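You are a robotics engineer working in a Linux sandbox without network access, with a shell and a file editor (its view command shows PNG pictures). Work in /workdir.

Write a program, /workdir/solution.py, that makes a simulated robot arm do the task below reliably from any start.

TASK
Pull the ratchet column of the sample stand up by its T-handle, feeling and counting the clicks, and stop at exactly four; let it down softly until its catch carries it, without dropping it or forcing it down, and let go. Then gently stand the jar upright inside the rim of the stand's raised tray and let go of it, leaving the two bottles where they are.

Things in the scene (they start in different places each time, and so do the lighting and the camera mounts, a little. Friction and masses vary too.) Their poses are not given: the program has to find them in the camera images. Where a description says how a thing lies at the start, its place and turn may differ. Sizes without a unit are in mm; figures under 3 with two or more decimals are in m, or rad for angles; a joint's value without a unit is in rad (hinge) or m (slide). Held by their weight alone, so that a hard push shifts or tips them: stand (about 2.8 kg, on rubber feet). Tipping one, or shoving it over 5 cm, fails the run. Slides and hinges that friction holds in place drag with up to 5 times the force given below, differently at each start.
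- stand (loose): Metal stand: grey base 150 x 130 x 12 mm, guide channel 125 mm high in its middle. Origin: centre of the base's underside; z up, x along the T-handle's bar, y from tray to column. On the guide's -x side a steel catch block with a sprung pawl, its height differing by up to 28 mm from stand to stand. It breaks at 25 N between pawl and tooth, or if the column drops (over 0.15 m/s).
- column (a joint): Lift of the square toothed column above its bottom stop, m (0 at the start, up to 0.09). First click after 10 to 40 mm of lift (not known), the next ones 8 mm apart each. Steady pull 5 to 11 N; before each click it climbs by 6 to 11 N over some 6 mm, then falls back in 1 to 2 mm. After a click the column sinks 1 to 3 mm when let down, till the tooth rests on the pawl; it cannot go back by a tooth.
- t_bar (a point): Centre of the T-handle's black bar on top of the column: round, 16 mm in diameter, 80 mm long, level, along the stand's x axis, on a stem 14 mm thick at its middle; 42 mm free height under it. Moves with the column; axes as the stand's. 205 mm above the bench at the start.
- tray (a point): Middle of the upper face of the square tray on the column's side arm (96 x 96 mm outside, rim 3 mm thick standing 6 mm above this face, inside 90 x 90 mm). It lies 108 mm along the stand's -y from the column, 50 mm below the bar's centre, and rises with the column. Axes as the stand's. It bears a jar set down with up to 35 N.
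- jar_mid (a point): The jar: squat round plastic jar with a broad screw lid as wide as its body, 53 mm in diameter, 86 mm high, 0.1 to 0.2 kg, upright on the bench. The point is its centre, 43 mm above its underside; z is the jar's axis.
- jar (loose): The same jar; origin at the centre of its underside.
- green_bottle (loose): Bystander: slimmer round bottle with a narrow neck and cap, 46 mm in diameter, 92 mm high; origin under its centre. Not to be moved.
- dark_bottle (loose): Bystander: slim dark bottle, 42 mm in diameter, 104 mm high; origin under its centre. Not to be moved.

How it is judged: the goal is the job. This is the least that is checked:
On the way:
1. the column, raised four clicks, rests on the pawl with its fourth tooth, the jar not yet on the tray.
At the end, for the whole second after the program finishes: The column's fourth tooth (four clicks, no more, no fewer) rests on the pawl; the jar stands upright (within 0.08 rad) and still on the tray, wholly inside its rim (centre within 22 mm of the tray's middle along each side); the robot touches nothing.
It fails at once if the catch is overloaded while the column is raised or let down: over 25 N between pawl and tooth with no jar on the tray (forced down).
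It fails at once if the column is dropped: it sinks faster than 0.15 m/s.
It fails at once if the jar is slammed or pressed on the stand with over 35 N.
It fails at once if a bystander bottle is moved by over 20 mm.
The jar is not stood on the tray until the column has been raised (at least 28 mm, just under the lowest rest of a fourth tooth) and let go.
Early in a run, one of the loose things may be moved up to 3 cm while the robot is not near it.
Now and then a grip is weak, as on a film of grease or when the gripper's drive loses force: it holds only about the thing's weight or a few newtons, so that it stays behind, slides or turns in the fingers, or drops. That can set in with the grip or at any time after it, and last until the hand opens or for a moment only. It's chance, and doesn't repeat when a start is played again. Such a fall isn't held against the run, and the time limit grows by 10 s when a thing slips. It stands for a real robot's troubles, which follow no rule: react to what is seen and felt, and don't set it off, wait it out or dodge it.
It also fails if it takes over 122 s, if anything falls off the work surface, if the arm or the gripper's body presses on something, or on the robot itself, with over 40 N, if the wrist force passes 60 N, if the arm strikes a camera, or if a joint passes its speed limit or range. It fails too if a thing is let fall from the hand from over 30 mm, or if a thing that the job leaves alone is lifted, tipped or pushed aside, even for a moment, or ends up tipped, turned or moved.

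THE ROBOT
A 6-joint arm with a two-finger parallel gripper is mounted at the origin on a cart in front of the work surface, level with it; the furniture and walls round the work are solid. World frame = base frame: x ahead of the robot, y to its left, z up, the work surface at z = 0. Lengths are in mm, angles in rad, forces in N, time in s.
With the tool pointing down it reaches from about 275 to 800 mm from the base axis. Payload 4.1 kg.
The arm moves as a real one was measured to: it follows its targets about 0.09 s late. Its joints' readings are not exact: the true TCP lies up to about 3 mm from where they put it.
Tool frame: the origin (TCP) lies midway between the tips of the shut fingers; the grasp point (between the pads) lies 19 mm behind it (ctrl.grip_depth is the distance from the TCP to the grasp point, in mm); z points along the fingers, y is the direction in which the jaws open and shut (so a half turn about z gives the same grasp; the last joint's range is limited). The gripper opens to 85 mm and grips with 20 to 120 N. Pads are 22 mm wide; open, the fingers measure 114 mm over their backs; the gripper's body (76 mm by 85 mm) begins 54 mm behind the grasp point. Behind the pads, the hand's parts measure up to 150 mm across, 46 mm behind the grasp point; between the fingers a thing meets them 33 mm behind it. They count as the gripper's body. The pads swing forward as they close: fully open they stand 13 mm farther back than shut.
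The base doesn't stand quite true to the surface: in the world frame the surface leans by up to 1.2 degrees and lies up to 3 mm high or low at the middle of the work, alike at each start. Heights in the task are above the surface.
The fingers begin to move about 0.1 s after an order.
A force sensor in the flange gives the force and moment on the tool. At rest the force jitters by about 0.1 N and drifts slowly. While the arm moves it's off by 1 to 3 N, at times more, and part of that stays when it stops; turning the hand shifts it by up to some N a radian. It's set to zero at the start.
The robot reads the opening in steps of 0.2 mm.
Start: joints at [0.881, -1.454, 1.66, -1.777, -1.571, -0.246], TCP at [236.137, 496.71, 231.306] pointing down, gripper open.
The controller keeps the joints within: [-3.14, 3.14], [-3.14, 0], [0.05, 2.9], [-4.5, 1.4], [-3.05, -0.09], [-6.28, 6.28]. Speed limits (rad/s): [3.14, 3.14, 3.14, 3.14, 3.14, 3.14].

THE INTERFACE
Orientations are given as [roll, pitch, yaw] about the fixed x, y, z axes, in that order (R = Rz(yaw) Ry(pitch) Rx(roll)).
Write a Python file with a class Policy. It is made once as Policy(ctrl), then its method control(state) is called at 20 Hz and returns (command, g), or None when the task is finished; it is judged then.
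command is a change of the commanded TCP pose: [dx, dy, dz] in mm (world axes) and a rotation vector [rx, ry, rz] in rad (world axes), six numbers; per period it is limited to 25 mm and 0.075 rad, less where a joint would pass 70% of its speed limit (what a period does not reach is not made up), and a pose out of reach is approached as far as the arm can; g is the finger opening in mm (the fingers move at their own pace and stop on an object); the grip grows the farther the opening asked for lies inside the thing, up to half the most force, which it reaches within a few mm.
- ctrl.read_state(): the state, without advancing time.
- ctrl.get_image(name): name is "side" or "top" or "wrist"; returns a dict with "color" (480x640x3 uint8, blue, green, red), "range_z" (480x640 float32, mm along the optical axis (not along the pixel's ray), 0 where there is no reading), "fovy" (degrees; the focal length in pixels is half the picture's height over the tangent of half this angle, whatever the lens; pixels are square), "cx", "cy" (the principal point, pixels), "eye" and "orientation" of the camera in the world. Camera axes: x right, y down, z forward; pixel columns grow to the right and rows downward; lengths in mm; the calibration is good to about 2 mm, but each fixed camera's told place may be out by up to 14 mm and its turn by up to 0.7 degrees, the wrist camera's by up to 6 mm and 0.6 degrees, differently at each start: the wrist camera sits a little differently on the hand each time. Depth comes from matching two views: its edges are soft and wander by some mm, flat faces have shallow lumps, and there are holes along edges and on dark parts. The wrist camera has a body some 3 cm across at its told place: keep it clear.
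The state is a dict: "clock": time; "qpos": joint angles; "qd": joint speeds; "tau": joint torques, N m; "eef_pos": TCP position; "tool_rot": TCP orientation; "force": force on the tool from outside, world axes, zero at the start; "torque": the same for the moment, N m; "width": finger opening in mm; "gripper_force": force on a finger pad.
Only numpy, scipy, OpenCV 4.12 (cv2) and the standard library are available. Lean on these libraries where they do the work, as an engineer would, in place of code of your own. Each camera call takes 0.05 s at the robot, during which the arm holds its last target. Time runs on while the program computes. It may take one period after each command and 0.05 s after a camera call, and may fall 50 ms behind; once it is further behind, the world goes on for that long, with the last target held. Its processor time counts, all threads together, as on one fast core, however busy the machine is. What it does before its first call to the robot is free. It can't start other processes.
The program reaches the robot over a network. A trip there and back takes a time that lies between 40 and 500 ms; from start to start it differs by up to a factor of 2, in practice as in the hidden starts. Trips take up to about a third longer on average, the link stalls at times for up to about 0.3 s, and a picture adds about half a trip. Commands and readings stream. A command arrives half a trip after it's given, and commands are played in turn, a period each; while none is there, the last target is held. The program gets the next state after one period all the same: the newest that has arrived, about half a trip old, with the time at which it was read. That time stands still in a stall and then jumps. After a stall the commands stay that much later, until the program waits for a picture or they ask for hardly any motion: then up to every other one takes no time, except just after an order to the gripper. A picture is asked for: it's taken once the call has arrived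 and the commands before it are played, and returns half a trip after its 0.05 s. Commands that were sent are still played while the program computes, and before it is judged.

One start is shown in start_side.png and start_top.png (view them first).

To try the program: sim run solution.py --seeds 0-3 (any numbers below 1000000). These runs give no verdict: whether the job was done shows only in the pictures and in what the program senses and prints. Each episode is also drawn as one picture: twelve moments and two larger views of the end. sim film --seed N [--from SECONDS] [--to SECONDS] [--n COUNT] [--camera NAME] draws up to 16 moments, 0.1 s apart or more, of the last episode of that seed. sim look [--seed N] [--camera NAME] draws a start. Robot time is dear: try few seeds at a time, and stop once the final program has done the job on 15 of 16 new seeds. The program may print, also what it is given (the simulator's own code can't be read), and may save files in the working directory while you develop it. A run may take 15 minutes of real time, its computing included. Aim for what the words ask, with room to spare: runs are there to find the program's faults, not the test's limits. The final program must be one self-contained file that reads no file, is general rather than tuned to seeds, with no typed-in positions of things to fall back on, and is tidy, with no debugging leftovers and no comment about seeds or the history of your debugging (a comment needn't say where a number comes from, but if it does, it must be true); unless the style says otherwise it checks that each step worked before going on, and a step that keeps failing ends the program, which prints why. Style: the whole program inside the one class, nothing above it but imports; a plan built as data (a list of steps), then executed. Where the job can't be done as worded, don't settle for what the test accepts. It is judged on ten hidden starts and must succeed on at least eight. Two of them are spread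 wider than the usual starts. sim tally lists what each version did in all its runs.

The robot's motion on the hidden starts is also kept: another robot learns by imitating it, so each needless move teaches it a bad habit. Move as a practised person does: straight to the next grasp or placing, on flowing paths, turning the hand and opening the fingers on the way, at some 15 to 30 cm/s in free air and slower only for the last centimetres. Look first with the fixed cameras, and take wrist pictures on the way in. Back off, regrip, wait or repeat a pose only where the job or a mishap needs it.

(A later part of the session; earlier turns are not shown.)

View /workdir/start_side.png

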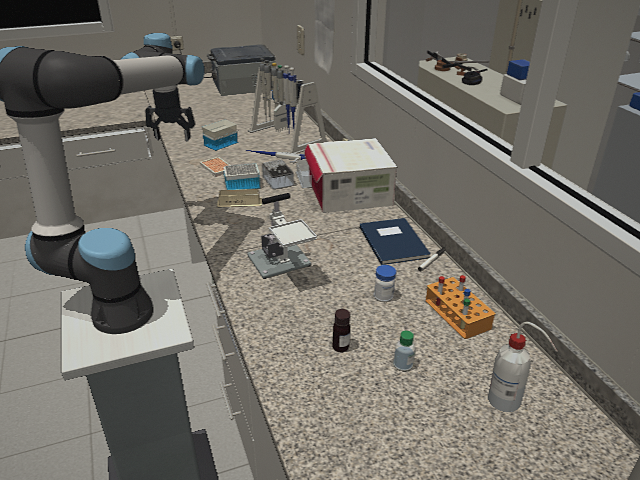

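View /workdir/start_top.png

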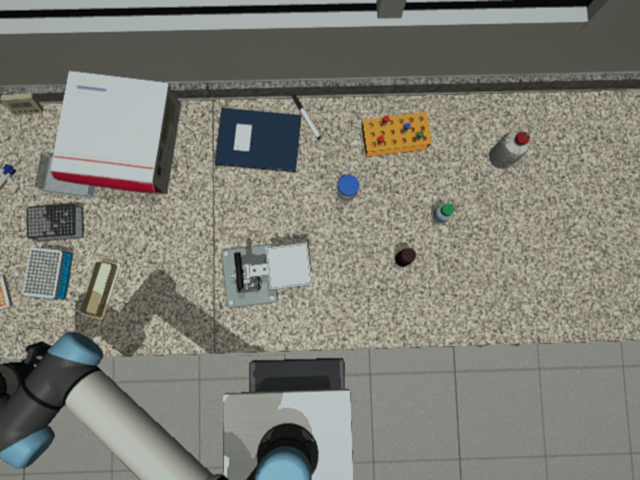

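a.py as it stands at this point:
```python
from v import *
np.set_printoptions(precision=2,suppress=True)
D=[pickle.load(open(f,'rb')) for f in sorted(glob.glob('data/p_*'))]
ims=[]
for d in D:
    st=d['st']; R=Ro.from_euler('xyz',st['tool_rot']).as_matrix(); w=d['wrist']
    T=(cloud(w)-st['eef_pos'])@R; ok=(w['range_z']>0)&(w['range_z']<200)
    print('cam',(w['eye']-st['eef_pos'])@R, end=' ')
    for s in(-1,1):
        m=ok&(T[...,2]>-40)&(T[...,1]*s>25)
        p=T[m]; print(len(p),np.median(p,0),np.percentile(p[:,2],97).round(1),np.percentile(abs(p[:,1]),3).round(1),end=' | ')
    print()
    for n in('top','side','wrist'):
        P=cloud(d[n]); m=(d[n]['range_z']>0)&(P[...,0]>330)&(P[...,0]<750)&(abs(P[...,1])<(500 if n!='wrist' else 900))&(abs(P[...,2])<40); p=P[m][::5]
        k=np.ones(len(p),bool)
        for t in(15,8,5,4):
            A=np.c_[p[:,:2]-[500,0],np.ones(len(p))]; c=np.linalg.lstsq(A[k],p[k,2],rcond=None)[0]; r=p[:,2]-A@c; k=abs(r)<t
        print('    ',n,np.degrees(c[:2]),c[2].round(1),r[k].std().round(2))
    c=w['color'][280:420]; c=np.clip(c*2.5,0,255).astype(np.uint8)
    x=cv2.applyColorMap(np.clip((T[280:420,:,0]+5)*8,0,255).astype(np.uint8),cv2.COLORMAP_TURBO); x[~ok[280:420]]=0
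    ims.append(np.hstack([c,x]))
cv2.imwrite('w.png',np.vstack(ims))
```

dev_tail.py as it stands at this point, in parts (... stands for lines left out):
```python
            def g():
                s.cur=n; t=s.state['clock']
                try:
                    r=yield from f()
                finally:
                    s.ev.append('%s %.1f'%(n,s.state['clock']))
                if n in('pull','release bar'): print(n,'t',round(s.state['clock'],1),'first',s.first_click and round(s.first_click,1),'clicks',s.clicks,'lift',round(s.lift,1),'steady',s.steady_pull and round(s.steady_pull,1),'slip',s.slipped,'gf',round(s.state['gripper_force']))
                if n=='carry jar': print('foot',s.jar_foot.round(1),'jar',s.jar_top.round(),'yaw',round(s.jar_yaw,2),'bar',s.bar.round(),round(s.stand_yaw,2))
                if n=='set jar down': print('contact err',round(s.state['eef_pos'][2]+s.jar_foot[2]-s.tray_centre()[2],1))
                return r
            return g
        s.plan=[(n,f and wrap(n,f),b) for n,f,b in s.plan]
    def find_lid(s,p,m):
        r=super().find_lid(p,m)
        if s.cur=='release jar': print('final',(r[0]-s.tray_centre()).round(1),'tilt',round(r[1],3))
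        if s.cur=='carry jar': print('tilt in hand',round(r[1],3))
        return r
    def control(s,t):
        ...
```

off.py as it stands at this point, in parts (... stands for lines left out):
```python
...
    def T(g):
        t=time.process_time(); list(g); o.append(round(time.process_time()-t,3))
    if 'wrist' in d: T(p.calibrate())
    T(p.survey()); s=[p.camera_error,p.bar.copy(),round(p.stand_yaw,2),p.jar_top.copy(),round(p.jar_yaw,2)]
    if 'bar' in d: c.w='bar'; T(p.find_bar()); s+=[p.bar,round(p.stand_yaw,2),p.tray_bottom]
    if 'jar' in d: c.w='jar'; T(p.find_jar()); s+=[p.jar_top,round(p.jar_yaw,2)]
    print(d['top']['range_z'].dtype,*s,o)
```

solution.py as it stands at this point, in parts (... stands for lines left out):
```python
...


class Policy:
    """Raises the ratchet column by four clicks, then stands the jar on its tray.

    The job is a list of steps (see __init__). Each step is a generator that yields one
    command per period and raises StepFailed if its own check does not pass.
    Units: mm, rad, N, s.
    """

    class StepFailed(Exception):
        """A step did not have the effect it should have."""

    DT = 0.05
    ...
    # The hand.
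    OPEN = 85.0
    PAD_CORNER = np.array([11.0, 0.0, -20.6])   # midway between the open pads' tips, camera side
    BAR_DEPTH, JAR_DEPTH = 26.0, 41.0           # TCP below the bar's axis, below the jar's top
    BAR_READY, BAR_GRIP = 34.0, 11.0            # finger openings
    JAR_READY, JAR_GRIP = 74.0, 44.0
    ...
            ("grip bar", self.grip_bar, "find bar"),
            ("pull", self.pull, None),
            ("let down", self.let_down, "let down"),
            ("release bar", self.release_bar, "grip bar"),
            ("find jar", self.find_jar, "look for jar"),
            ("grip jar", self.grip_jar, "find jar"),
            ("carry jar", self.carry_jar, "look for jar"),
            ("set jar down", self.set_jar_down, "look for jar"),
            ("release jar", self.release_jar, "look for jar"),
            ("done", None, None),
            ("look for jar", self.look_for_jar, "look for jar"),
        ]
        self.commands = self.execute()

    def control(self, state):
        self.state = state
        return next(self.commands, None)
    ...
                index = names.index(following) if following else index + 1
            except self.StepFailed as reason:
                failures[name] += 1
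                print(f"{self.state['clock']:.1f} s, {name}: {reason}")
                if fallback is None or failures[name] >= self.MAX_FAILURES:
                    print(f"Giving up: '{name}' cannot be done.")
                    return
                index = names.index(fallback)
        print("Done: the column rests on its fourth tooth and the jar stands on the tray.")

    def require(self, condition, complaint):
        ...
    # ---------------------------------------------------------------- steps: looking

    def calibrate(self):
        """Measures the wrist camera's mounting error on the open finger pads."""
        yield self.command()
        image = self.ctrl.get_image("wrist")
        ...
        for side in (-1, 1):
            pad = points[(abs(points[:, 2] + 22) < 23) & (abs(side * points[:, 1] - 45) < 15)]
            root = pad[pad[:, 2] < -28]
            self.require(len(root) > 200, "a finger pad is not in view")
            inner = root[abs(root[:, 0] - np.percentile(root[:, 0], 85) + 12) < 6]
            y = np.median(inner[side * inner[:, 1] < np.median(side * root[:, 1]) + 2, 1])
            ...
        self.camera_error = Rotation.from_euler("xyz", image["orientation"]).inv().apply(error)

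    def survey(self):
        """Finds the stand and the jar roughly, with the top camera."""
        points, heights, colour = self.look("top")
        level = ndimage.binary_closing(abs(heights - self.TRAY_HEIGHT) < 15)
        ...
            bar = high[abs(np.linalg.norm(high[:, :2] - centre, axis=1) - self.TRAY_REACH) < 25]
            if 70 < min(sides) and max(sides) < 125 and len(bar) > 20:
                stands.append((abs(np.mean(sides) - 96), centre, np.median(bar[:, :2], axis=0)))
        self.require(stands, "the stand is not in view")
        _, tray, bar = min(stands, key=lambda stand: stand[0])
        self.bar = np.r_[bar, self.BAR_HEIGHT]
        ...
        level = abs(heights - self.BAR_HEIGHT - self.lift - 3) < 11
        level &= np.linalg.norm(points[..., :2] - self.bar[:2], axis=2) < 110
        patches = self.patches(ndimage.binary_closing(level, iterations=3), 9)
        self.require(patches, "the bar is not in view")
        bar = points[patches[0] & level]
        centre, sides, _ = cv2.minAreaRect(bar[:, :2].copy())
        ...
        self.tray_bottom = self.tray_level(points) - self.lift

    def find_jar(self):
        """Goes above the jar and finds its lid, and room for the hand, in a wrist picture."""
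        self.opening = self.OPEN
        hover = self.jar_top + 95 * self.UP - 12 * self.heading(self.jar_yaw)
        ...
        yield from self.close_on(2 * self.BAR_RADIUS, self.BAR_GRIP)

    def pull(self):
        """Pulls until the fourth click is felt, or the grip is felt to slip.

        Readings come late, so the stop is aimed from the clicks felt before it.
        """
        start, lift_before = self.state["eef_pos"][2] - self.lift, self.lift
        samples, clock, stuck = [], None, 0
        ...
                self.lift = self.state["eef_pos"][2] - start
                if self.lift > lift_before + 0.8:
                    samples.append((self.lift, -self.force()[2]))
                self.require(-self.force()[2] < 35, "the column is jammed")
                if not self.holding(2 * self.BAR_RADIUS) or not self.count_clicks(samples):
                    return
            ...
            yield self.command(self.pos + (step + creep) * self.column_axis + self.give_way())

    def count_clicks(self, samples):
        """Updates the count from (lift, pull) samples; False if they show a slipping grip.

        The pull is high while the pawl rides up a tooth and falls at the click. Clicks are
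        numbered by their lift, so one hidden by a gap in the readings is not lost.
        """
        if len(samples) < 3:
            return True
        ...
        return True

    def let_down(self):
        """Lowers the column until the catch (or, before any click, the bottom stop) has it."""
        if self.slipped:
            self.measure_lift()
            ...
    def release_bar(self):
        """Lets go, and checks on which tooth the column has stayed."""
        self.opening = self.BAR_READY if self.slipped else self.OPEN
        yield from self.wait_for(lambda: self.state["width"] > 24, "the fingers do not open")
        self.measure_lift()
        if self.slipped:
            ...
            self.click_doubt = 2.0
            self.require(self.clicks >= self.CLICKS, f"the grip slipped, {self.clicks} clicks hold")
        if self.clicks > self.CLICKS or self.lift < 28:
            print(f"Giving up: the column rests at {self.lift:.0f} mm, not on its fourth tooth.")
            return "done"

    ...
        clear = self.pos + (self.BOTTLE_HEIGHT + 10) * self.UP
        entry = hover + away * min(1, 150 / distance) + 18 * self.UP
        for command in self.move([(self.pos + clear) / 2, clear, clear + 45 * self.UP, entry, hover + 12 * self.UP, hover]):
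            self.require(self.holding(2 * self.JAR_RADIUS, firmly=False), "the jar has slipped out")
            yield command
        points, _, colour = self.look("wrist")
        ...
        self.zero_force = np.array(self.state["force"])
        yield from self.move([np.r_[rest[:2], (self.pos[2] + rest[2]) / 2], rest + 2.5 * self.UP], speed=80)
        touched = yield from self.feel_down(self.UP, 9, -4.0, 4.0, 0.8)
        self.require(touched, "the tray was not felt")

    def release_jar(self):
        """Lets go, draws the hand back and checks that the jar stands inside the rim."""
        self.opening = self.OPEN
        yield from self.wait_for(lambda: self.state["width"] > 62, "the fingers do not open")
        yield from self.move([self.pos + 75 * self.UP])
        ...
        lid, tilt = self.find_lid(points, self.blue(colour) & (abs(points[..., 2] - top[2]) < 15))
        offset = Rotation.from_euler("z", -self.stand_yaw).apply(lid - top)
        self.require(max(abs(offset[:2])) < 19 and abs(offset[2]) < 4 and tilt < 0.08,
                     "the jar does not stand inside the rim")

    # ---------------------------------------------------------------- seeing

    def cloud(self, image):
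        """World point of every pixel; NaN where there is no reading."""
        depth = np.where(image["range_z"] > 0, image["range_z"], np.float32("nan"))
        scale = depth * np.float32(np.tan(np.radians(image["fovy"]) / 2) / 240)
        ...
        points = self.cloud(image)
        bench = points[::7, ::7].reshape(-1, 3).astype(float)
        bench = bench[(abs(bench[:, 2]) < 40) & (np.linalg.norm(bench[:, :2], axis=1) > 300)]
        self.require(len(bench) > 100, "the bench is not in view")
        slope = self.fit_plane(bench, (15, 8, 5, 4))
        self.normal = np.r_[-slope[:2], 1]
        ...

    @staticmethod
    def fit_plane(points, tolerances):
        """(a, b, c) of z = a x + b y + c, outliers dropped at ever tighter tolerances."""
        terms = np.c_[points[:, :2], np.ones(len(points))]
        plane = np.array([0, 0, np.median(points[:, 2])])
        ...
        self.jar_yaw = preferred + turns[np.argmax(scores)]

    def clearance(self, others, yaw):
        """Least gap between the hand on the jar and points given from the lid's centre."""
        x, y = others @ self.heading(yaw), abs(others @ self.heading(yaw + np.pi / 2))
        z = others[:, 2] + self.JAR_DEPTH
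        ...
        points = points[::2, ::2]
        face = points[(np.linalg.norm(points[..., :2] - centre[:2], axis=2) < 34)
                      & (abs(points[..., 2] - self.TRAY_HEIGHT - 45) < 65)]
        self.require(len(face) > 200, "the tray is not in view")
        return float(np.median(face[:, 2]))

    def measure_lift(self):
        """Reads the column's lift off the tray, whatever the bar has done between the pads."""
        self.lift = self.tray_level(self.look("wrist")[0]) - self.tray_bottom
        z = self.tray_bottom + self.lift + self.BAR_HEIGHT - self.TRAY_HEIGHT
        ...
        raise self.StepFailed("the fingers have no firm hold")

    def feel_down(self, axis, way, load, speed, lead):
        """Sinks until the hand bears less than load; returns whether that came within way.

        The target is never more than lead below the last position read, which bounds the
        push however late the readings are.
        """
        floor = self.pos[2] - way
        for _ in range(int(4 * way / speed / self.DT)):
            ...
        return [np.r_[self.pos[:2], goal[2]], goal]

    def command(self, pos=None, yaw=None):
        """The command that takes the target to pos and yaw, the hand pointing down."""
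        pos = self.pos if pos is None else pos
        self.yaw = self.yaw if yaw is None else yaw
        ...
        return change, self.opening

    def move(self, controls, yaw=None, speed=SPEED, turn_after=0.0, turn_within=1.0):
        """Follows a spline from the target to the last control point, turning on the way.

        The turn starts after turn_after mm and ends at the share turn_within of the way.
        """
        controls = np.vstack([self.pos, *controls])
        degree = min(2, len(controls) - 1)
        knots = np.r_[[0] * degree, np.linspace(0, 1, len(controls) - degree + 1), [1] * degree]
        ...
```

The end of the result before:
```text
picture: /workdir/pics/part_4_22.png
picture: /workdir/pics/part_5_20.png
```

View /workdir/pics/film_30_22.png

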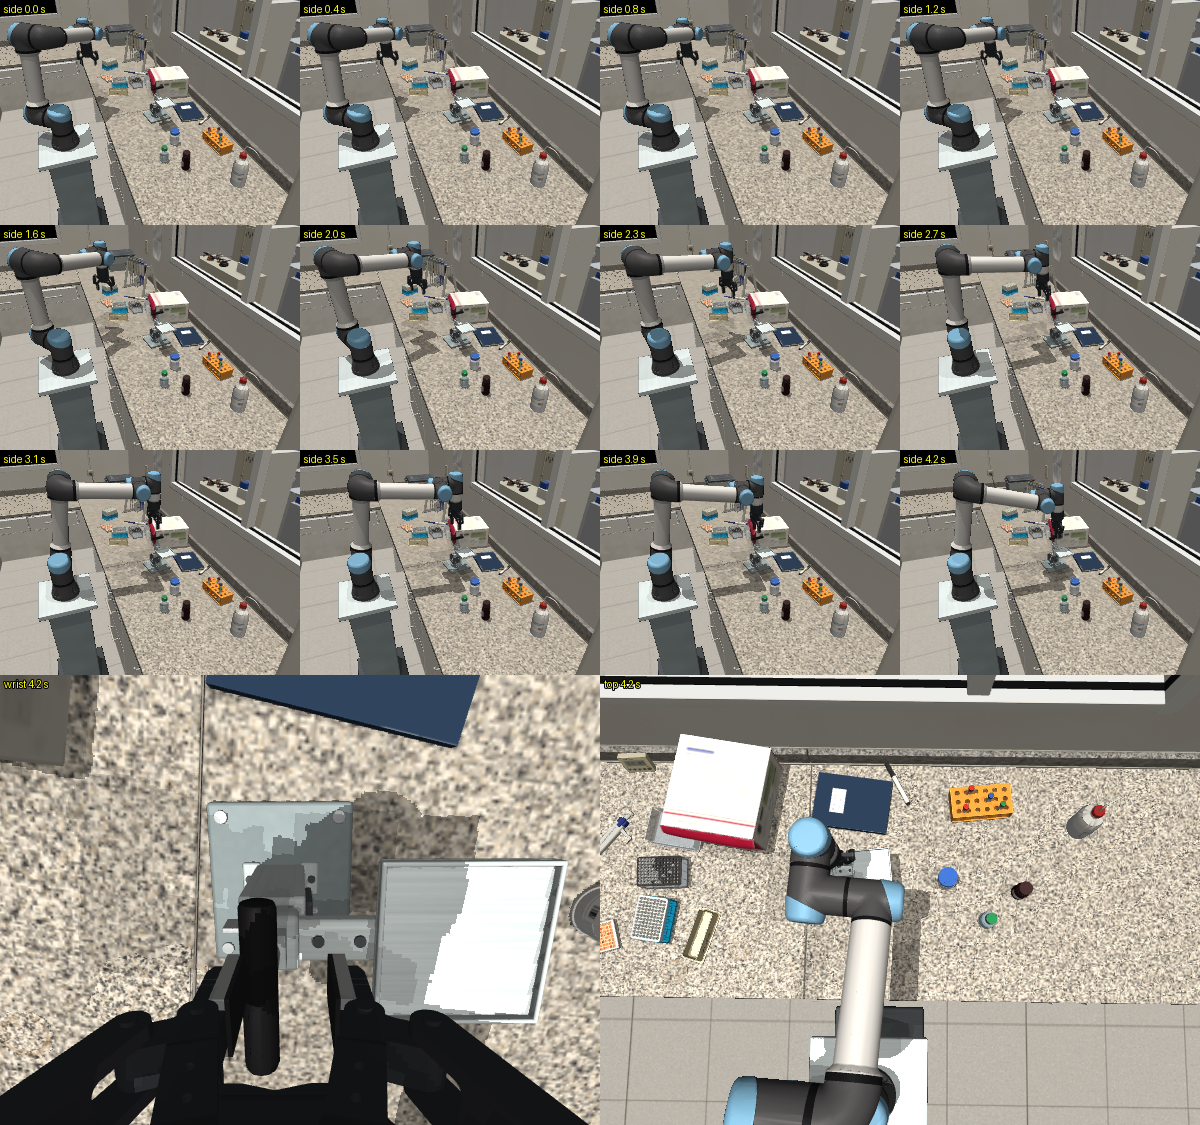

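View /workdir/pics/part_4_22.png

View /workdir/pics/part_5_20.png

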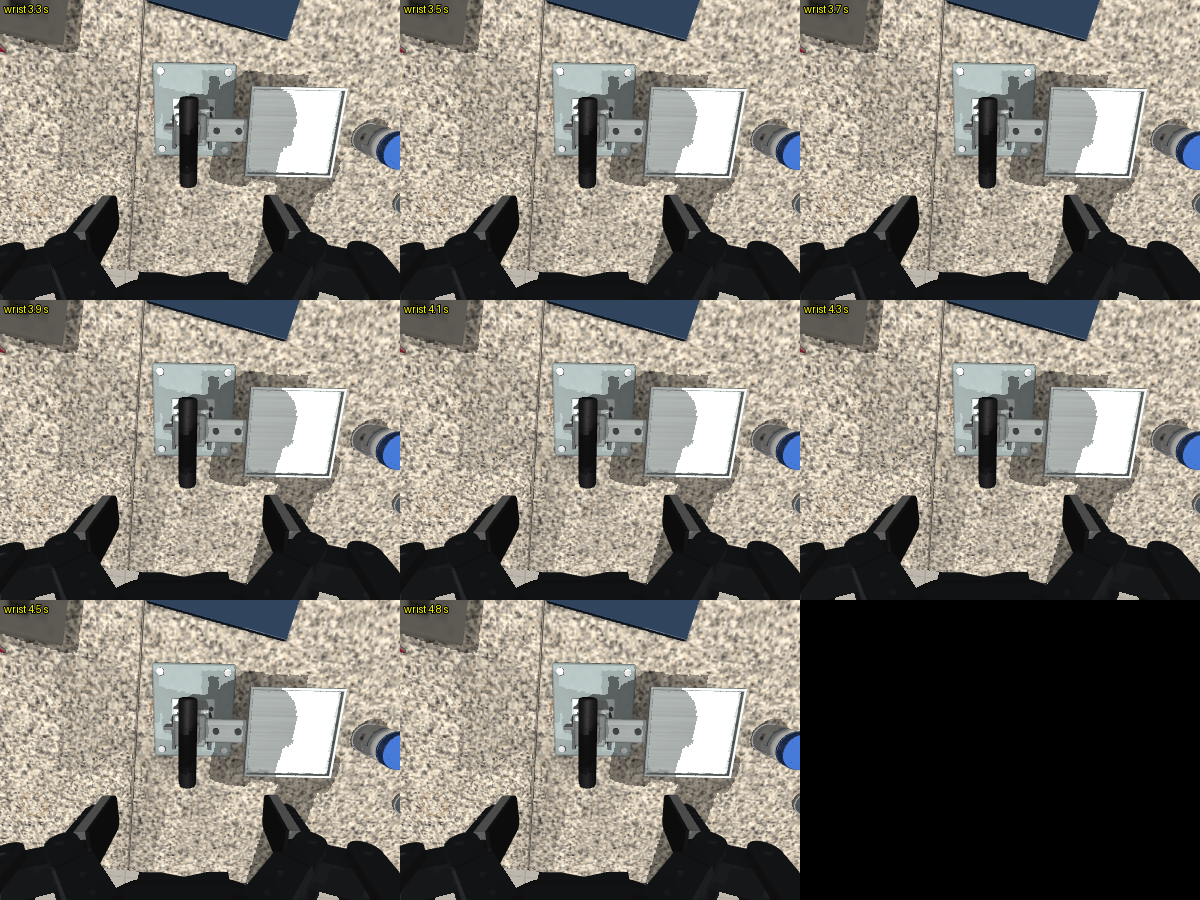

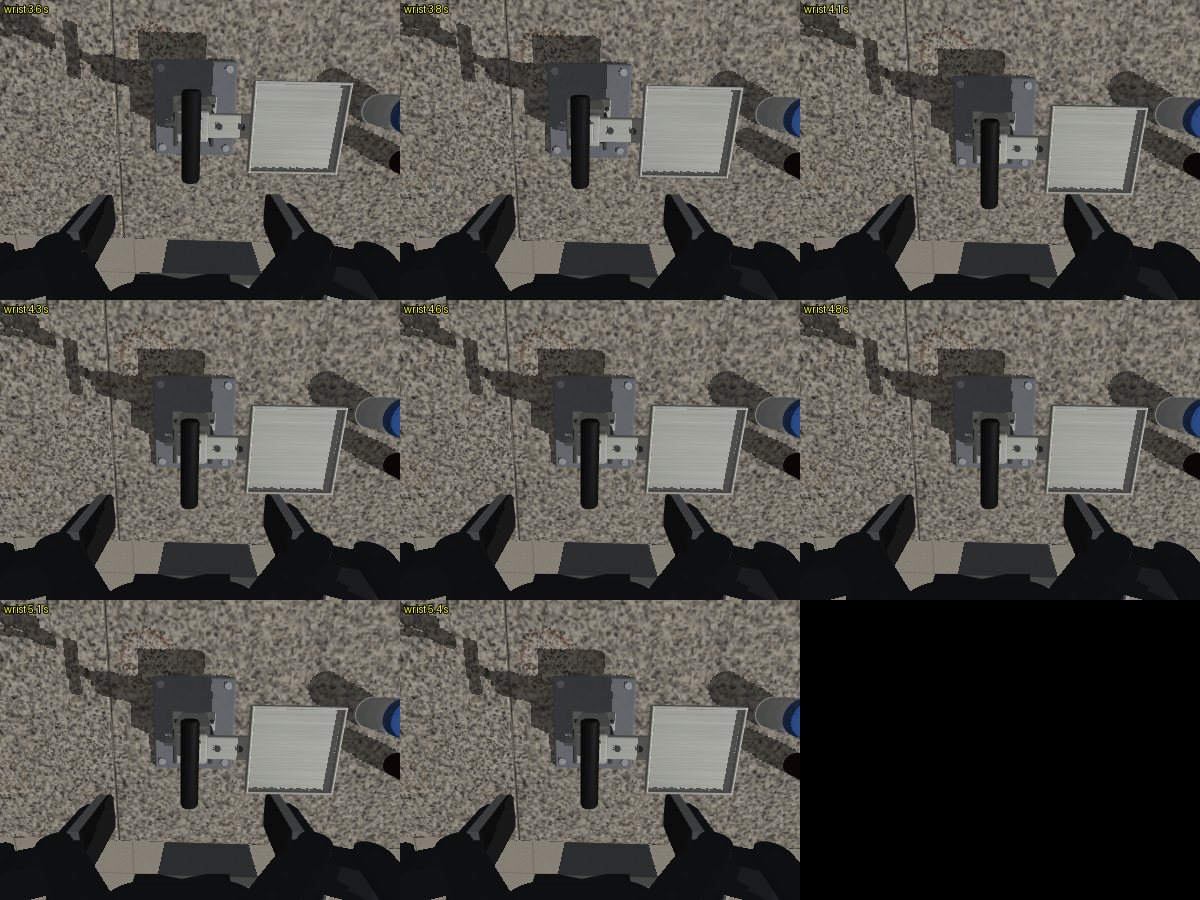

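```bash
cd /workdir; cat > solution.py <<'E'
import cv2
import numpy as np
from scipy import ndimage
from scipy.interpolate import BSpline
from scipy.optimize import least_squares
from scipy.spatial.transform import Rotation


class Policy:
    """Raises the ratchet column by four clicks, then stands the jar on its tray.

    The job is a list of steps (see __init__). Each step is a generator that yields one
    command per period and raises StepFailed if its own check does not pass.
    Units: mm, rad, N, s.
    """

    class StepFailed(Exception):
        """A step did not have the effect it should have."""

    DT = 0.05
    MAX_FAILURES = 4
    UP = np.array([0.0, 0.0, 1.0])

    # The things.
    BAR_HEIGHT, BAR_RADIUS, BAR_LENGTH = 205.0, 8.0, 80.0
    TRAY_HEIGHT, TRAY_REACH, TRAY_SIZE, TRAY_RIM = 155.0, 108.0, 96, 6.0
    JAR_HEIGHT, JAR_RADIUS, BOTTLE_HEIGHT = 86.0, 26.5, 104.0
    CLICKS, PITCH = 4, 8.0
    RAMP = 6.5              # lift over which the pawl resists before each click
    SINK = 1.5              # usual way down from a click to the tooth's rest
    LATEST_FIRST_CLICK, LOWEST_FOURTH_REST = 40.0, 28.0

    # The hand.
    OPEN, JAR_READY, JAR_GRIP, BAR_GRIP = 85.0, 74.0, 44.0, 11.0    # finger openings
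    BAR_DEPTH, JAR_DEPTH = 26.0, 41.0           # TCP below the bar's axis, below the jar's top
    PAD_CORNER = np.array([11.0, 0.0, -20.6])   # midway between the open pads' tips, camera side
    # Fingers, knuckles and camera: tool x from, to; half width in y; height above the TCP.
    HAND_BOXES = ((-18, 18, 58, 0), (-38, 38, 76, 55), (30, 95, 25, 100))

    # The motion.
    SPEED, ACCEL, TURN_RATE, PULL_SPEED = 280.0, 750.0, 1.1, 10.0
    FORCE_STEP = 3.2        # a change of pull that is more than sensor error

    def __init__(self, ctrl):
        cv2.setNumThreads(1)
        self.pixels = np.mgrid[:480, :640].astype(np.float32)
        self.ctrl = ctrl
        self.state = ctrl.read_state()
        self.pos = np.array(self.state["eef_pos"], float)
        self.rot = Rotation.from_euler("xyz", self.state["tool_rot"])
        self.yaw = float(self.state["tool_rot"][2])
        self.opening = self.OPEN
        self.camera_error = np.zeros(3)     # of the wrist camera, in its own axes
        self.lift = 0.0                     # of the column
        self.clicks = 0
        self.first_click = None             # lift at the first click, once it is known
        self.jar_lost = self.jar_placed = False
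        self.plan = [
            # name, step, step to go back to if it fails
            ("calibrate", self.calibrate, "calibrate"),
            ("survey", self.survey, "survey"),
            ("find bar", self.find_bar, "find bar"),
            ("straddle bar", self.straddle_bar, "find bar"),
            ("grip bar", self.grip_bar, "straddle bar"),
            ("pull", self.pull, None),
            ("let down", self.let_down, "let down"),
            ("release bar", self.release_bar, "straddle bar"),
            ("check column", self.check_column, None),
            ("search for lost jar", self.search_jar, "search for lost jar"),
            ("find jar", self.find_jar, "search for lost jar"),
            ("grip jar", self.grip_jar, "find jar"),
            ("carry jar", self.carry_jar, "search for lost jar"),
            ("aim jar", self.aim_jar, "search for lost jar"),
            ("set jar down", self.set_jar_down, "aim jar"),
            ("release jar", self.release_jar, "search for lost jar"),
        ]
        self.commands = self.execute()

    def control(self, state):
        self.state = state
        return next(self.commands, None)

    def execute(self):
        names = [name for name, _, _ in self.plan]
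        failures = dict.fromkeys(names, 0)
        index = 0
        while not self.jar_placed:
            name, step, fallback = self.plan[index]
            try:
                yield from step() or ()
                index += 1
            except self.StepFailed as reason:
                failures[name] += 1
                print(f"{self.state['clock']:.1f} s, {name}: {reason}")
                if fallback is None or failures[name] >= self.MAX_FAILURES:
                    print(f"Giving up at '{name}'.")
                    return
                self.jar_lost = fallback == "search for lost jar"
                index = names.index(fallback)
        print("Done: the column rests on its fourth tooth and the jar stands on the tray.")

    def require(self, condition, complaint):
        if not condition:
            raise self.StepFailed(complaint)

    # ---------------------------------------------------------------- steps: getting ready

    def calibrate(self):
        """Measures the wrist camera's mounting error on the open finger pads."""
        image = self.ctrl.get_image("wrist")
        near = (image["range_z"] > 0) & (image["range_z"] < 200)
        points = self.rot.inv().apply(self.cloud(image)[near] - self.pos)
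        corners = []
        for side in (-1, 1):
            pad = points[(abs(points[:, 2] + 22) < 23) & (abs(side * points[:, 1] - 45) < 15)]
            root = pad[pad[:, 2] < -28]
            self.require(len(root) > 200, "a finger pad is not in view")
            inner = root[abs(root[:, 0] - np.percentile(root[:, 0], 85) + 12) < 6]
            y = np.median(inner[side * inner[:, 1] < np.median(side * root[:, 1]) + 2, 1])
            front = pad[abs(side * (pad[:, 1] - y) - 4) < 2.5]
            x = np.median(front[front[:, 2] < -28, 0])
            corners.append([x, y, np.percentile(front[abs(front[:, 0] - x) < 1.5, 2], 99)])
        gap = corners[1][1] - corners[0][1]
        self.require(abs(gap - self.state["width"]) < 3, "the gap seen between the pads is wrong")
        error = self.rot.apply(np.mean(corners, axis=0) - self.PAD_CORNER)
        self.camera_error = Rotation.from_euler("xyz", image["orientation"]).inv().apply(error)

    def survey(self):
        """Finds the stand and the jar roughly, with the top camera."""
        self.look("top")
        level = abs(self.heights - self.TRAY_HEIGHT) < 15
        high = self.points[abs(self.heights - self.BAR_HEIGHT) < 20][:, :2]
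        stands = []
        for patch in self.patches(level, 3, 17):
            centre, sides, _ = cv2.minAreaRect(self.points[patch][:, :2].copy())
            bar = high[abs(np.linalg.norm(high - centre, axis=1) - self.TRAY_REACH) < 25]
            if 70 < min(sides) and max(sides) < 125 and len(bar) > 20:
                stands.append((abs(np.mean(sides) - self.TRAY_SIZE), centre, np.median(bar, axis=0)))
        self.require(stands, "the stand is not in view")
        _, tray, bar = min(stands, key=lambda stand: stand[0])
        self.bar = np.r_[bar, self.BAR_HEIGHT]
        self.stand_yaw = float(np.arctan2(tray[0] - bar[0], bar[1] - tray[1]))
        self.top_normal = self.normal
        self.sight_jar(self.bar_yaw())

    # ---------------------------------------------------------------- steps: the column

    def find_bar(self):
        """Goes above the T-handle and finds it in a wrist picture."""
        hover = self.bar + 55 * self.UP - 10 * self.heading(self.bar_yaw())
        rise = np.r_[(2 * self.pos[:2] + hover[:2]) / 3, hover[2] + 10]
        yield from self.move([rise, hover], self.bar_yaw())
        self.look("wrist")
        self.sight_bar()
        self.column_axis = (self.normal + self.top_normal) / 2
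        self.tray_bottom = self.tray_level() - self.lift

    def straddle_bar(self):
        """Lowers the wide open fingers round the bar, which leaves room if the stand has been
        moved meanwhile, and looks where it is now."""
        grasp = self.bar - self.BAR_DEPTH * self.UP
        above = np.r_[grasp[:2], min(self.pos[2], self.bar[2] + 20)]
        yield from self.move([above, (above + grasp) / 2, grasp], self.bar_yaw(), turn_within=0.7)
        self.look("wrist")
        self.sight_bar()

    def grip_bar(self):
        grasp = self.bar - self.BAR_DEPTH * self.UP
        if np.linalg.norm(grasp - self.pos) < 6:
            across = self.heading(self.yaw + np.pi / 2)
            grasp = self.pos + across * (across @ (grasp - self.pos))
            self.opening = 2 * self.BAR_RADIUS + 24
        yield from self.move([grasp], self.bar_yaw())
        yield from self.close_on(2 * self.BAR_RADIUS, self.BAR_GRIP)

    def pull(self):
        """Pulls until the fourth click is felt, or the grip is felt to slip.

        Readings come late, so the stop is aimed from the clicks felt before it.
        """
        origin, moving_from = self.state["eef_pos"][2] - self.lift, self.lift + 0.8
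        self.expected_click, self.click_doubt = self.first_click, 2.0
        self.slipped = False
        samples, clock, waited = [], None, 0
        while self.clicks < self.CLICKS and not self.slipped:
            if self.expected_click is None:
                goal = self.LATEST_FIRST_CLICK + 3
            else:
                goal = self.expected_click + (self.CLICKS - 1) * self.PITCH + 3
            step = np.clip(goal - (self.pos[2] - origin), 0, self.PULL_SPEED * self.DT)
            waited = waited + 1 if step < 0.01 else 0
            creep = 0.05 if waited > 25 else 0
            yield self.command(self.pos + (step + creep) * self.column_axis + self.give_way())
            self.require(-self.force()[2] < 35, "the column is jammed")
            if self.state["clock"] != clock:
                clock, self.lift = self.state["clock"], self.state["eef_pos"][2] - origin
                if self.lift > moving_from:
                    samples.append((self.lift, -self.force()[2]))
                sound = self.holding(2 * self.BAR_RADIUS) and self.count_clicks(samples)
                self.slipped = not sound or waited > 60

    def count_clicks(self, samples):
        """Updates the count from (lift, pull) samples; False if they show a slipping grip.

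        The pull is high while the pawl rides up a tooth and falls at the click. Clicks are
        numbered by their lift, so one hidden by a gap in the readings is not lost.
        """
        if len(samples) < 3:
            return True
        lifts, pulls = np.transpose(samples)
        if self.expected_click is None:
            self.steady_pull = np.median(pulls[:max(2, len(pulls) - 3)][-16:])
        if max(pulls[-2:]) < max(2.0, self.steady_pull - self.FORCE_STEP):
            return False
        high = pulls > self.steady_pull + self.FORCE_STEP
        if self.expected_click is None:
            if high[-2:].all():
                rise = lifts[np.flatnonzero(~high)[-1]:][:2]
                self.expected_click = rise.mean() + self.RAMP
                self.click_doubt = 1.3 + np.ptp(rise) / 2
            return True

        if high[-2] and not high[-1]:
            click, doubt = lifts[-2:].mean(), np.ptp(lifts[-2:]) / 2
            earlier = round((click - self.expected_click) / self.PITCH)
            error = click - self.expected_click - earlier * self.PITCH
            if earlier < 0 or abs(error) > self.click_doubt + doubt:
                return False
            if doubt < self.click_doubt:
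                self.expected_click += error
                self.click_doubt = max(1.0, doubt + 0.5)
            self.first_click, self.clicks = self.expected_click, earlier + 1

        passed, phase = divmod(lifts[-1] - self.expected_click - self.click_doubt, self.PITCH)
        if not high[-2:].any() and 2.2 < phase < 5:
            return False        # no resistance where the pawl should be riding up
        recent = lifts > lifts[-1] - self.PITCH - 1.5
        if self.first_click is None and high[recent].all() and np.diff(lifts[recent]).max(initial=0) < 1:
            return False        # a rise without a click was the grip taking hold
        self.clicks = max(self.clicks, int(passed) + 1)
        return self.first_click is not None or self.clicks < 3

    def let_down(self):
        """Lowers the column until the catch (or, before any click, the bottom stop) has it."""
        if self.slipped:
            self.measure_lift()
            if not self.holding(2 * self.BAR_RADIUS, firmly=False):
                return
        before = self.lift
        if not (yield from self.feel_down(self.column_axis, 11, -1.5, 2.5, 0.5)):
            self.slipped = True
            self.measure_lift()
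            self.require(self.lift > before - 3, "nothing carries the column yet")

    def release_bar(self):
        """Lets go and sees how high the column has stayed; after a slip that gives the count."""
        yield from self.open_fingers(24)
        self.measure_lift()
        if not self.slipped and self.lift > self.LOWEST_FOURTH_REST:
            return
        if self.lift < 5:
            self.clicks, self.first_click = 0, None
        else:
            click = self.lift + self.SINK
            self.clicks = 1 + round((click - (self.first_click or click)) / self.PITCH)
            self.first_click = click - (self.clicks - 1) * self.PITCH
        self.require(self.clicks >= self.CLICKS, f"the grip slipped; {self.clicks} clicks hold")

    def check_column(self):
        highest = self.first_click + (self.CLICKS - 1) * self.PITCH + 3
        self.require(self.clicks == self.CLICKS and self.LOWEST_FOURTH_REST < self.lift < highest,
                     f"the column rests at {self.lift:.0f} mm, not on its fourth tooth")

    # ---------------------------------------------------------------- steps: the jar

    def search_jar(self):
        """After a mishap only: looks for the jar below the hand, then with the top camera."""
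        if not self.jar_lost:
            return
        yield from self.open_fingers(62)
        over_stand = np.linalg.norm(self.pos[:2] - self.tray_centre()[:2]) < 110
        height = self.JAR_HEIGHT + 60 + (self.tray_centre()[2] if over_stand else 0)
        yield from self.move([np.r_[self.pos[:2], max(self.pos[2], height)]])
        try:
            self.look("wrist")
            self.sight_jar(self.yaw)
        except self.StepFailed:
            aside = np.r_[self.bar[:2] * 320 / np.linalg.norm(self.bar[:2]), self.bar[2] + 110]
            yield from self.move([np.r_[self.pos[:2], aside[2]], aside])
            self.look("top")
            self.sight_jar(self.yaw)
        else:
            self.jar_placed = self.jar_on_tray()

    def find_jar(self):
        """Goes above the jar and finds its lid, and room for the hand, in a wrist picture."""
        hover = self.jar_top + 95 * self.UP - 12 * self.heading(self.jar_yaw)
        yield from self.move(self.route_to(hover), self.jar_yaw, turn_after=35)
        self.look("wrist")
        self.sight_jar(self.yaw)

    def grip_jar(self):
        self.opening = self.JAR_READY
        way_in = [self.jar_top + height * self.UP for height in (45, 5, -self.JAR_DEPTH)]
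        yield from self.move(way_in, self.jar_yaw, turn_within=0.6)
        yield from self.close_on(2 * self.JAR_RADIUS, self.JAR_GRIP)

    def carry_jar(self):
        """Lifts the jar clear of the bottles and brings it over the tray."""
        hang = self.JAR_HEIGHT - self.JAR_DEPTH
        hover = self.tray_centre() + (hang + 26) * self.UP
        away = np.r_[self.pos[:2] - hover[:2], 0]
        entry = hover + away * 150 / max(150, np.linalg.norm(away)) + 18 * self.UP
        clear = np.r_[self.pos[:2], max(self.pos[2] + 10, hang + self.BOTTLE_HEIGHT + 10)]
        route = [(self.pos + clear) / 2, clear, clear + 45 * self.UP, entry, hover + 12 * self.UP, hover]

        def dropped():
            return not self.holding(2 * self.JAR_RADIUS, firmly=False)

        yield from self.move(route, halt=dropped)
        self.require(not dropped(), "the jar has slipped out")

    def aim_jar(self):
        """Sees how the jar hangs in the fingers and where the tray is under it."""
        self.look("wrist")
        lid, axis = self.find_lid(abs(self.points[..., 2] - self.pos[2] - 25) < 35)
        self.require(self.holding(2 * self.JAR_RADIUS, firmly=False), "the jar has slipped out")
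        lean = self.JAR_RADIUS * np.linalg.norm(axis[:2])
        self.jar_foot = lid - self.JAR_HEIGHT * axis - lean * self.UP - self.pos
        self.sight_tray()

    def set_jar_down(self):
        rest = self.tray_centre() - self.jar_foot
        if self.pos[2] < rest[2] + 1:
            return
        near = np.r_[rest[:2], min(self.pos[2], rest[2] + 3)]
        self.zero_force = np.array(self.state["force"])
        yield from self.move([np.r_[near[:2], (3 * self.pos[2] + near[2]) / 4], near], speed=80)
        touched = yield from self.feel_down(self.UP, 8, -3.5, 4.0, 0.8)
        self.require(touched, "the tray was not felt")

    def release_jar(self):
        """Lets go, draws the hand back and checks that the jar stands inside the rim."""
        yield from self.open_fingers(62)
        yield from self.move([self.pos + 75 * self.UP])
        self.look("wrist")
        self.sight_jar(self.yaw)
        self.jar_placed = self.jar_on_tray()
        self.require(self.jar_placed, "the jar does not stand inside the rim")

    # ---------------------------------------------------------------- seeing

    def cloud(self, image):
        """World point of every pixel; NaN where there is no reading."""
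        depth = np.where(image["range_z"] > 0, image["range_z"], np.float32("nan"))
        scale = depth * np.float32(np.tan(np.radians(image["fovy"]) / 2) / 240)
        rows, columns = self.pixels
        local = cv2.merge([(columns - np.float32(image["cx"])) * scale,
                           (rows - np.float32(image["cy"])) * scale, depth])
        turn = Rotation.from_euler("xyz", image["orientation"]).as_matrix()
        return cv2.transform(local, np.c_[turn, image["eye"]])

    def look(self, camera):
        """Takes a picture and keeps its colours, world points and their heights above the bench."""
        image = dict(self.ctrl.get_image(camera))
        if camera == "wrist":
            turn = Rotation.from_euler("xyz", image["orientation"])
            image["eye"] = image["eye"] - turn.apply(self.camera_error)
        self.eye, self.colour, self.points = image["eye"], image["color"], self.cloud(image)
        self.depth_error = 2.5 if camera == "wrist" else 8.0
        bench = self.points[::7, ::7].reshape(-1, 3).astype(float)
        bench = bench[(abs(bench[:, 2]) < 40) & (np.linalg.norm(bench[:, :2], axis=1) > 300)]
        self.require(len(bench) > 100, "the bench is not in view")
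        plane = self.fit_plane(bench, (15, 8, 5, 4))
        self.normal = np.r_[-plane[:2], 1]
        self.heights = cv2.transform(self.points, np.r_[self.normal, -plane[2]][None])

    @staticmethod
    def fit_plane(points, tolerances):
        """(a, b, c) of z = a x + b y + c, outliers dropped at ever tighter tolerances."""
        terms = np.c_[points[:, :2], np.ones(len(points))]
        plane = np.array([0, 0, np.median(points[:, 2])])
        for tolerance in tolerances:
            near = abs(points[:, 2] - terms @ plane) < tolerance
            plane = np.linalg.lstsq(terms[near], points[near, 2], rcond=None)[0]
        return plane

    @staticmethod
    def patches(mask, hole_width, least_width):
        """The mask's largest connected parts, small holes bridged and thin parts left out."""
        solid = mask.astype(np.uint8)
        for operation, width in ((cv2.MORPH_CLOSE, hole_width), (cv2.MORPH_OPEN, least_width)):
            solid = cv2.morphologyEx(solid, operation, np.ones((width, width), np.uint8))
        _, labels, stats, _ = cv2.connectedComponentsWithStats(solid)
        return [mask & (labels == label + 1) for label in np.argsort(-stats[1:, cv2.CC_STAT_AREA])[:8]]

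    def sight_bar(self):
        """Fits a cylinder to the bar, and measures along it from the end nearer the camera."""
        level = abs(self.heights - self.BAR_HEIGHT - self.lift - 3) < 11
        across = self.heading(self.yaw + np.pi / 2)
        between_fingers = self.pos[2] < self.bar[2] + 10
        sideways = cv2.transform(self.points, np.r_[across, -across @ self.pos][None])
        level &= abs(sideways) < (self.OPEN / 2 - 3 if between_fingers else 90)
        parts = [self.points[patch] for patch in self.patches(level, 9, 11) if patch.sum() > 500]
        self.require(parts, "the bar is not in view")
        bar = np.vstack(parts).astype(float)
        bar = bar[::1 + len(bar) // 800]
        middle = np.median(bar, axis=0) - self.BAR_RADIUS * self.UP

        def off_cylinder(guess):
            shift, yaw, rise = guess
            offsets = bar - middle
            return np.hypot(offsets @ self.heading(yaw + np.pi / 2) - shift, offsets[:, 2] - rise) - self.BAR_RADIUS

        fit = least_squares(off_cylinder, [0, self.stand_yaw, 0], loss="soft_l1", f_scale=0.5)
        shift, yaw, rise = fit.x
        along = self.heading(yaw) * np.sign(np.cos(yaw - self.yaw))
        on_bar = abs(fit.fun) < 2
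        self.require(on_bar.mean() > 0.6, "what is seen is not round like the bar")
        far_end, near_end = np.percentile((bar[on_bar] - middle) @ along, [1, 99])
        self.require(35 < near_end - far_end < 95, "what is seen is not as long as the bar")
        self.stand_yaw = yaw
        self.bar = (middle + (near_end - self.BAR_LENGTH / 2) * along
                    + shift * self.heading(yaw + np.pi / 2) + rise * self.UP)

    def tray_centre(self):
        return np.r_[self.tray_xy(), self.tray_bottom + self.lift]

    def tray_xy(self):
        return (self.bar - self.TRAY_REACH * self.heading(self.stand_yaw + np.pi / 2))[:2]

    def tray_level(self):
        points = self.points[::2, ::2]
        face = points[(np.linalg.norm(points[..., :2] - self.tray_xy(), axis=2) < 34)
                      & (abs(points[..., 2] - self.TRAY_HEIGHT - 45) < 65)]
        self.require(len(face) > 200, "the tray is not in view")
        return float(np.median(face[:, 2]))

    def measure_lift(self):
        """Reads the column's lift off the tray, whatever the bar has done between the pads."""
        self.look("wrist")
        self.lift = self.tray_level() - self.tray_bottom
        z = self.tray_centre()[2] + self.BAR_HEIGHT - self.TRAY_HEIGHT
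        self.bar = self.bar + (z - self.bar[2]) * self.column_axis

    def sight_tray(self):
        """Places the tray's square where it covers most tray and least of what is seen past it."""
        centre, reach = self.tray_centre(), self.TRAY_SIZE
        points = self.points[::2, ::2].reshape(-1, 3)
        points = points[points[:, 2] < centre[2] + self.TRAY_RIM + 3]
        on_tray = points[:, 2] > centre[2] - 3
        rays = points - self.eye
        crossings = self.eye + rays * (centre[2] + self.TRAY_RIM / 2 - self.eye[2]) / rays[:, 2:]
        turn = Rotation.from_euler("z", self.stand_yaw)
        local = turn.inv().apply(crossings - centre)
        edges = np.arange(-reach, reach + 1)
        votes = np.histogram2d(local[:, 0], local[:, 1], [edges, edges], weights=2.0 * on_tray - 1)[0]
        cover = ndimage.uniform_filter(votes, self.TRAY_SIZE, mode="constant")
        self.require(cover.max() * self.TRAY_SIZE ** 2 > 300, "the tray is not in view")
        best = np.median(np.argwhere(cover > 0.995 * cover.max()), axis=0)
        self.bar = self.bar + turn.apply(np.r_[best - reach, 0])

    def blue(self):
        hsv = cv2.cvtColor(self.colour, cv2.COLOR_BGR2HSV)
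        return cv2.inRange(hsv, (103, 100, 35), (122, 255, 255)) > 0

    def find_lid(self, region):
        """Centre and axis of the top of the jar's blue lid, within a region of the picture."""
        for patch in self.patches(self.blue() & region, 3, 5):
            lid = self.points[patch].astype(float)
            lid = lid[::1 + len(lid) // 3000]
            plane = self.fit_plane(lid, self.depth_error * np.array([2.4, 1.2, 0.8]))
            face = lid[abs(lid[:, 2] - lid[:, :2] @ plane[:2] - plane[2]) < self.depth_error]
            if len(face) < 50:
                continue
            centre, radius = cv2.minEnclosingCircle(face[:, :2].astype(np.float32))
            if abs(radius - self.JAR_RADIUS) < 3 + self.depth_error / 2:
                axis = np.r_[-plane[:2], 1]
                return np.r_[centre, plane[:2] @ centre + plane[2]], axis / np.linalg.norm(axis)
        raise self.StepFailed("the lid of an upright jar is not in view")

    def sight_jar(self, preferred_yaw):
        """Finds the jar on the bench or the tray, and a turn of the hand that has room there."""
        rise = self.heights - self.JAR_HEIGHT
        region = abs(rise) < 18
        if self.clicks:
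            region |= abs(rise - self.TRAY_HEIGHT - self.lift) < 18
        self.jar_top, self.jar_axis = self.find_lid(region)
        # Depth smears round the lid and the hand: a margin of pixels is left out with them.
        own = (self.blue() & region) | (self.points[..., 2] > self.pos[2])
        ignored = cv2.dilate(own.astype(np.uint8), np.ones((int(40 / self.depth_error),) * 2, np.uint8))
        others = self.points[(self.heights > 50) & (ignored == 0)] - self.jar_top
        reach = np.linalg.norm(others[:, :2], axis=1)
        others = others[(reach > self.JAR_RADIUS + 20) & (reach < 150)]
        others = others[::1 + len(others) // 600]
        turns = np.linspace(-np.pi / 2, np.pi / 2, 37)
        scores = [min(self.clearance(others, preferred_yaw + turn), 16) - 3 * abs(turn) for turn in turns]
        self.jar_yaw = preferred_yaw + turns[np.argmax(scores)]

    def clearance(self, others, yaw):
        """Least gap between the hand on the jar and points given from the lid's centre."""
        x, y = others @ self.heading(yaw), abs(others @ self.heading(yaw + np.pi / 2))
        z = others[:, 2] + self.JAR_DEPTH
        gaps = [np.linalg.norm(np.maximum([back - x, x - front, y - half, bottom - z], 0), axis=0)
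                for back, front, half, bottom in self.HAND_BOXES]
        return np.min(gaps, initial=np.inf)

    def jar_on_tray(self):
        offset = self.jar_top - self.JAR_HEIGHT * self.UP - self.tray_centre()
        offset = abs(Rotation.from_euler("z", -self.stand_yaw).apply(offset))
        return max(offset[:2]) < 20 and offset[2] < 4 and np.linalg.norm(self.jar_axis[:2]) < 0.08

    # ---------------------------------------------------------------- feeling

    def force(self):
        return self.state["force"] - self.zero_force

    def holding(self, size, firmly=True):
        if firmly and self.state["gripper_force"] < 15:
            return False
        return abs(self.state["width"] - size + 1) < 3

    def give_way(self):
        """A small sideways step that eases any side load on the stand."""
        load = self.force()[:2]
        return np.r_[0.008 * np.clip(load - np.clip(load, -1, 1), -8, 8), 0]

    def close_on(self, size, opening):
        """Closes the fingers gently, and opens them again unless they hold firmly and centred.

        The force while they are still well clear becomes the new zero.
        """
        self.zero_force = np.array(self.state["force"])
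        for _ in range(50):
            self.opening = max(opening, self.opening - 3.5)
            yield self.command()
            if self.state["width"] > size + 16 and np.linalg.norm(self.force()) < 4:
                self.zero_force += 0.3 * self.force()
            if self.opening == opening and self.holding(size):
                break
        side_load = abs(self.force() @ self.heading(self.yaw + np.pi / 2))
        if not self.holding(size) or side_load > 11:
            yield from self.open_fingers(self.OPEN - 5)
            raise self.StepFailed("the grip is not firm and centred")

    def open_fingers(self, least_width):
        self.opening = self.OPEN
        for _ in range(50):
            yield self.command()
            if self.state["width"] > least_width:
                return
        raise self.StepFailed("the fingers do not open")

    def feel_down(self, axis, way, load, speed, lead):
        """Sinks until the hand bears less than load; returns whether that came within way.

        The target is never more than lead below the last position read, which bounds the
        push however late the readings are.
        """
        floor = self.pos[2] - way
        for _ in range(int(5 * way / speed / self.DT)):
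            if -self.force()[2] < load:
                return True
            if self.state["eef_pos"][2] < floor + 0.5:
                break
            target = max(floor, self.state["eef_pos"][2] - lead)
            step = np.clip(self.pos[2] - target, 0, speed * self.DT)
            yield self.command(self.pos - step * axis + self.give_way())
        return False

    # ---------------------------------------------------------------- moving

    @staticmethod
    def heading(yaw):
        return np.array([np.cos(yaw), np.sin(yaw), 0])

    def bar_yaw(self):
        """Of the two turns that grip the bar, the one with the wrist camera farther out."""
        return (self.stand_yaw + np.pi / 2) % np.pi - np.pi / 2

    def route_to(self, goal):
        """Control points to a goal, up off the bar and past the tray if the hand is at the bar."""
        if np.linalg.norm(self.pos[:2] - self.bar[:2]) < 30:
            beyond = np.r_[goal[:2] - self.bar[:2], 0]
            past = self.bar + beyond * 260 / max(260, np.linalg.norm(beyond)) + 30 * self.UP
            return [self.pos + 25 * self.UP, self.pos + 60 * self.UP, past, goal]
        higher, lower = sorted((self.pos, goal), key=lambda point: -point[2])
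        return [np.r_[lower[:2], higher[2]], goal]

    def command(self, pos=None, yaw=None):
        """The command that takes the target to pos and yaw, the hand pointing down."""
        pos = self.pos if pos is None else pos
        self.yaw = self.yaw if yaw is None else yaw
        rot = Rotation.from_euler("xyz", [np.pi, 0, self.yaw])
        change = np.r_[pos - self.pos, (rot * self.rot.inv()).as_rotvec()]
        self.pos, self.rot = pos, rot
        return change, self.opening

    def move(self, controls, yaw=None, speed=SPEED, turn_after=0.0, turn_within=1.0, halt=None):
        """Follows a spline from the target to the last control point, turning on the way.

        The turn starts after turn_after mm and ends at the share turn_within of the way.
        The hand brakes to a stop on the path once halt() is true.
        """
        controls = np.vstack([self.pos, *controls])
        degree = min(2, len(controls) - 1)
        knots = np.r_[[0] * degree, np.linspace(0, 1, len(controls) - degree + 1), [1] * degree]
        path = BSpline(knots, controls, degree)(np.linspace(0, 1, 150))
        steps = np.linalg.norm(np.diff(path, axis=0), axis=1) + 1e-6
        way = np.r_[0, np.cumsum(steps)]
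        turn_after = min(turn_after, way[-1] / 3)
        share = np.clip((way - turn_after) / (turn_within * way[-1] - turn_after), 0, 1)
        yaws = self.yaw + (0 if yaw is None else yaw - self.yaw) * share ** 2 * (3 - 2 * share)

        bend = np.linalg.norm(np.diff(np.diff(path, axis=0) / steps[:, None], axis=0), axis=1)
        speeds = np.minimum(speed, np.sqrt(self.ACCEL * steps[1:] / (bend + 1e-9)))
        speeds = np.minimum(speeds, self.TURN_RATE * steps[1:] / (abs(np.diff(yaws))[1:] + 1e-12))
        squares, gain = np.r_[0, speeds, 0] ** 2, 2 * self.ACCEL * way
        rising = np.minimum.accumulate(squares - gain) + gain
        falling = np.minimum.accumulate((squares + 0.6 * gain)[::-1])[::-1] - 0.6 * gain
        speeds = np.sqrt(np.maximum(np.minimum(rising, falling), 0))
        times = np.r_[0, np.cumsum(2 * steps / (speeds[1:] + speeds[:-1] + 1e-9))]

        time, pace = 0.0, 1.0
        while time < times[-1] and pace > 0.1:
            time += pace * self.DT
            pos = np.array([np.interp(time, times, axis) for axis in path.T])
            yield self.command(pos, np.interp(time, times, yaws))
            if pace < 1 or (halt and halt()):
                pace -= 0.2
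E
python3 - <<'E'
s=open('/workdir/dev_tail.py').read()
s=s.replace("r=yield from f()","r=yield from f() or ()").replace("s.steady_pull and round(s.steady_pull,1)","round(getattr(s,'steady_pull',0),1)").replace("n=='carry jar'","n=='aim jar'").replace("s.cur=='carry jar'","s.cur=='aim jar'")
s=s.replace("def find_lid(s,p,m)","def find_lid(s,m)").replace("find_lid(p,m)","find_lid(m)").replace("round(r[1],3)","r[1][:2].round(3)")
s=s.replace("    def control(","""    def sight_bar(s):
        b=s.bar.copy(); y=s.stand_yaw; super().sight_bar(); print('bar shift',(s.bar-b).round(1),round(s.stand_yaw-y,3))
    def sight_tray(s):
        b=s.bar.copy(); super().sight_tray(); print('tray shift',(s.bar-b).round(1))
    def control(""")
open('/workdir/dev_tail.py','w').write(s)
E
sed -i 's/list(g)/list(g or ())/; s/p.jar_yaw,2)\]$/p.jar_yaw,2)]/' off.py; python3 off.py | cut -c 9-; python3 - <<'E'
import pickle,glob,numpy as np
from solution import Policy
np.set_printoptions(precision=2,suppress=True,linewidth=200)
class C:
    def __init__(s,d): s.d=d; s.w='wrist'
    def read_state(s): return s.d['st']
    def get_image(s,n): return s.d[s.w if n=='wrist' else n]
for f in sorted(glob.glob('data/s_*')):
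    d=pickle.load(open(f,'rb')); c=C(d); p=Policy(c); p.calibrate(); p.survey(); c.w='bar'; list(p.find_bar()); print(p.bar,p.stand_yaw); b=p.bar; p.sight_tray(); print(p.bar-b)
E
```

```text
[-0.91 -0.4  -2.66] [480.77 132.51 205.  ] 0.09 [ 541.04 -216.26   90.12] 0.09 [0.0, 0.0]
[-5.21  1.96 -0.  ] [530.27 116.7  205.  ] 0.39 [ 560.55 -159.33   79.08] 1.17 [0.0, 0.0]
[ 0.9   2.92 -0.7 ] [589.3  125.96 205.  ] -0.36 [ 515.48 -269.3    79.78] -0.36 [0.0, 0.0]
[-0.37  3.23  1.59] [559.16 170.6  205.  ] -0.3 [ 613.3  -243.09   84.72] -0.3 [0.0, 0.0]
[-1.11 -2.83  3.95] [565.74 219.66 205.  ] -0.28 [ 439.82 -405.25   71.04] -0.28 [0.0, 0.0]
[ 0.28 -5.29  1.84] [608.3   18.72 205.  ] -0.11 [ 590.31 -323.12   69.94] 0.85 [0.0, 0.0]
[0. 0. 0.] [427.37 169.25 205.  ] -0.06 [ 516.5  -459.69   91.05] -0.06 [430.86 177.02 209.59] -0.07 159.3868865966797 [ 519.53 -457.21   90.66] -0.06 [0.0, 0.048, 0.05]
[0. 0. 0.] [479.89  54.56 205.  ] 0.26 [ 604.48 -191.51   78.94] 0.26 [458.83  69.88 207.41] 0.2 157.82681274414062 [ 596.25 -196.46   87.46] 0.26 [0.0, 0.054, 0.049]
[0. 0. 0.] [544.59 150.61 205.  ] -0.13 [ 594.34 -199.89   80.82] -0.13 [548.09 152.19 206.02] -0.17 156.7965087890625 [ 618.08 -188.21   86.64] -0.13 [0.0, 0.051, 0.047]
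[0. 0. 0.] [488.94 176.32 205.  ] 0.21 [ 403.8  -494.87   87.52] 0.21 [503.73 194.83 206.38] 0.21 157.0755157470703 [ 404.82 -485.45   90.07] 0.21 [0.0, 0.054, 0.05]
[0. 0. 0.] [486.21 -10.4  205.  ] -0.2 [ 562.11 -252.13   77.73] -0.2 [491.77  -6.93 202.67] -0.24 152.6483612060547 [0.0, 0.093]
[0. 0. 0.] [437.91 234.95 205.  ] -0.18 [ 654.57 -207.47   72.93] -0.18 [461.71 236.81 209.69] -0.22 159.70181274414062 [0.0, 0.088]
[0. 0. 0.] [569.    36.46 205.  ] -0.29 [ 459.42 -348.21   78.57] -0.29 [591.81  18.24 202.11] -0.32 153.5886993408203 [0.0, 0.082]
[0. 0. 0.] [468.16 175.69 205.  ] -0.16 [ 496.78 -231.13   85.  ] -0.16 [456.07 167.13 208.19] -0.16 159.0718536376953 [0.0, 0.085]
[458.81 179.33 205.97] -0.11631907437330334
[ 0.38 -1.05  0.  ]
[589.29  88.56 205.02] 0.11135395895742056
[2.98 0.33 0.  ]
[501.47  53.57 206.19] 0.024138729764985326
[0.5  0.01 0.  ]
[614.23 120.2  204.27] 0.011371694380195948
[2.   0.02 0.  ]
```

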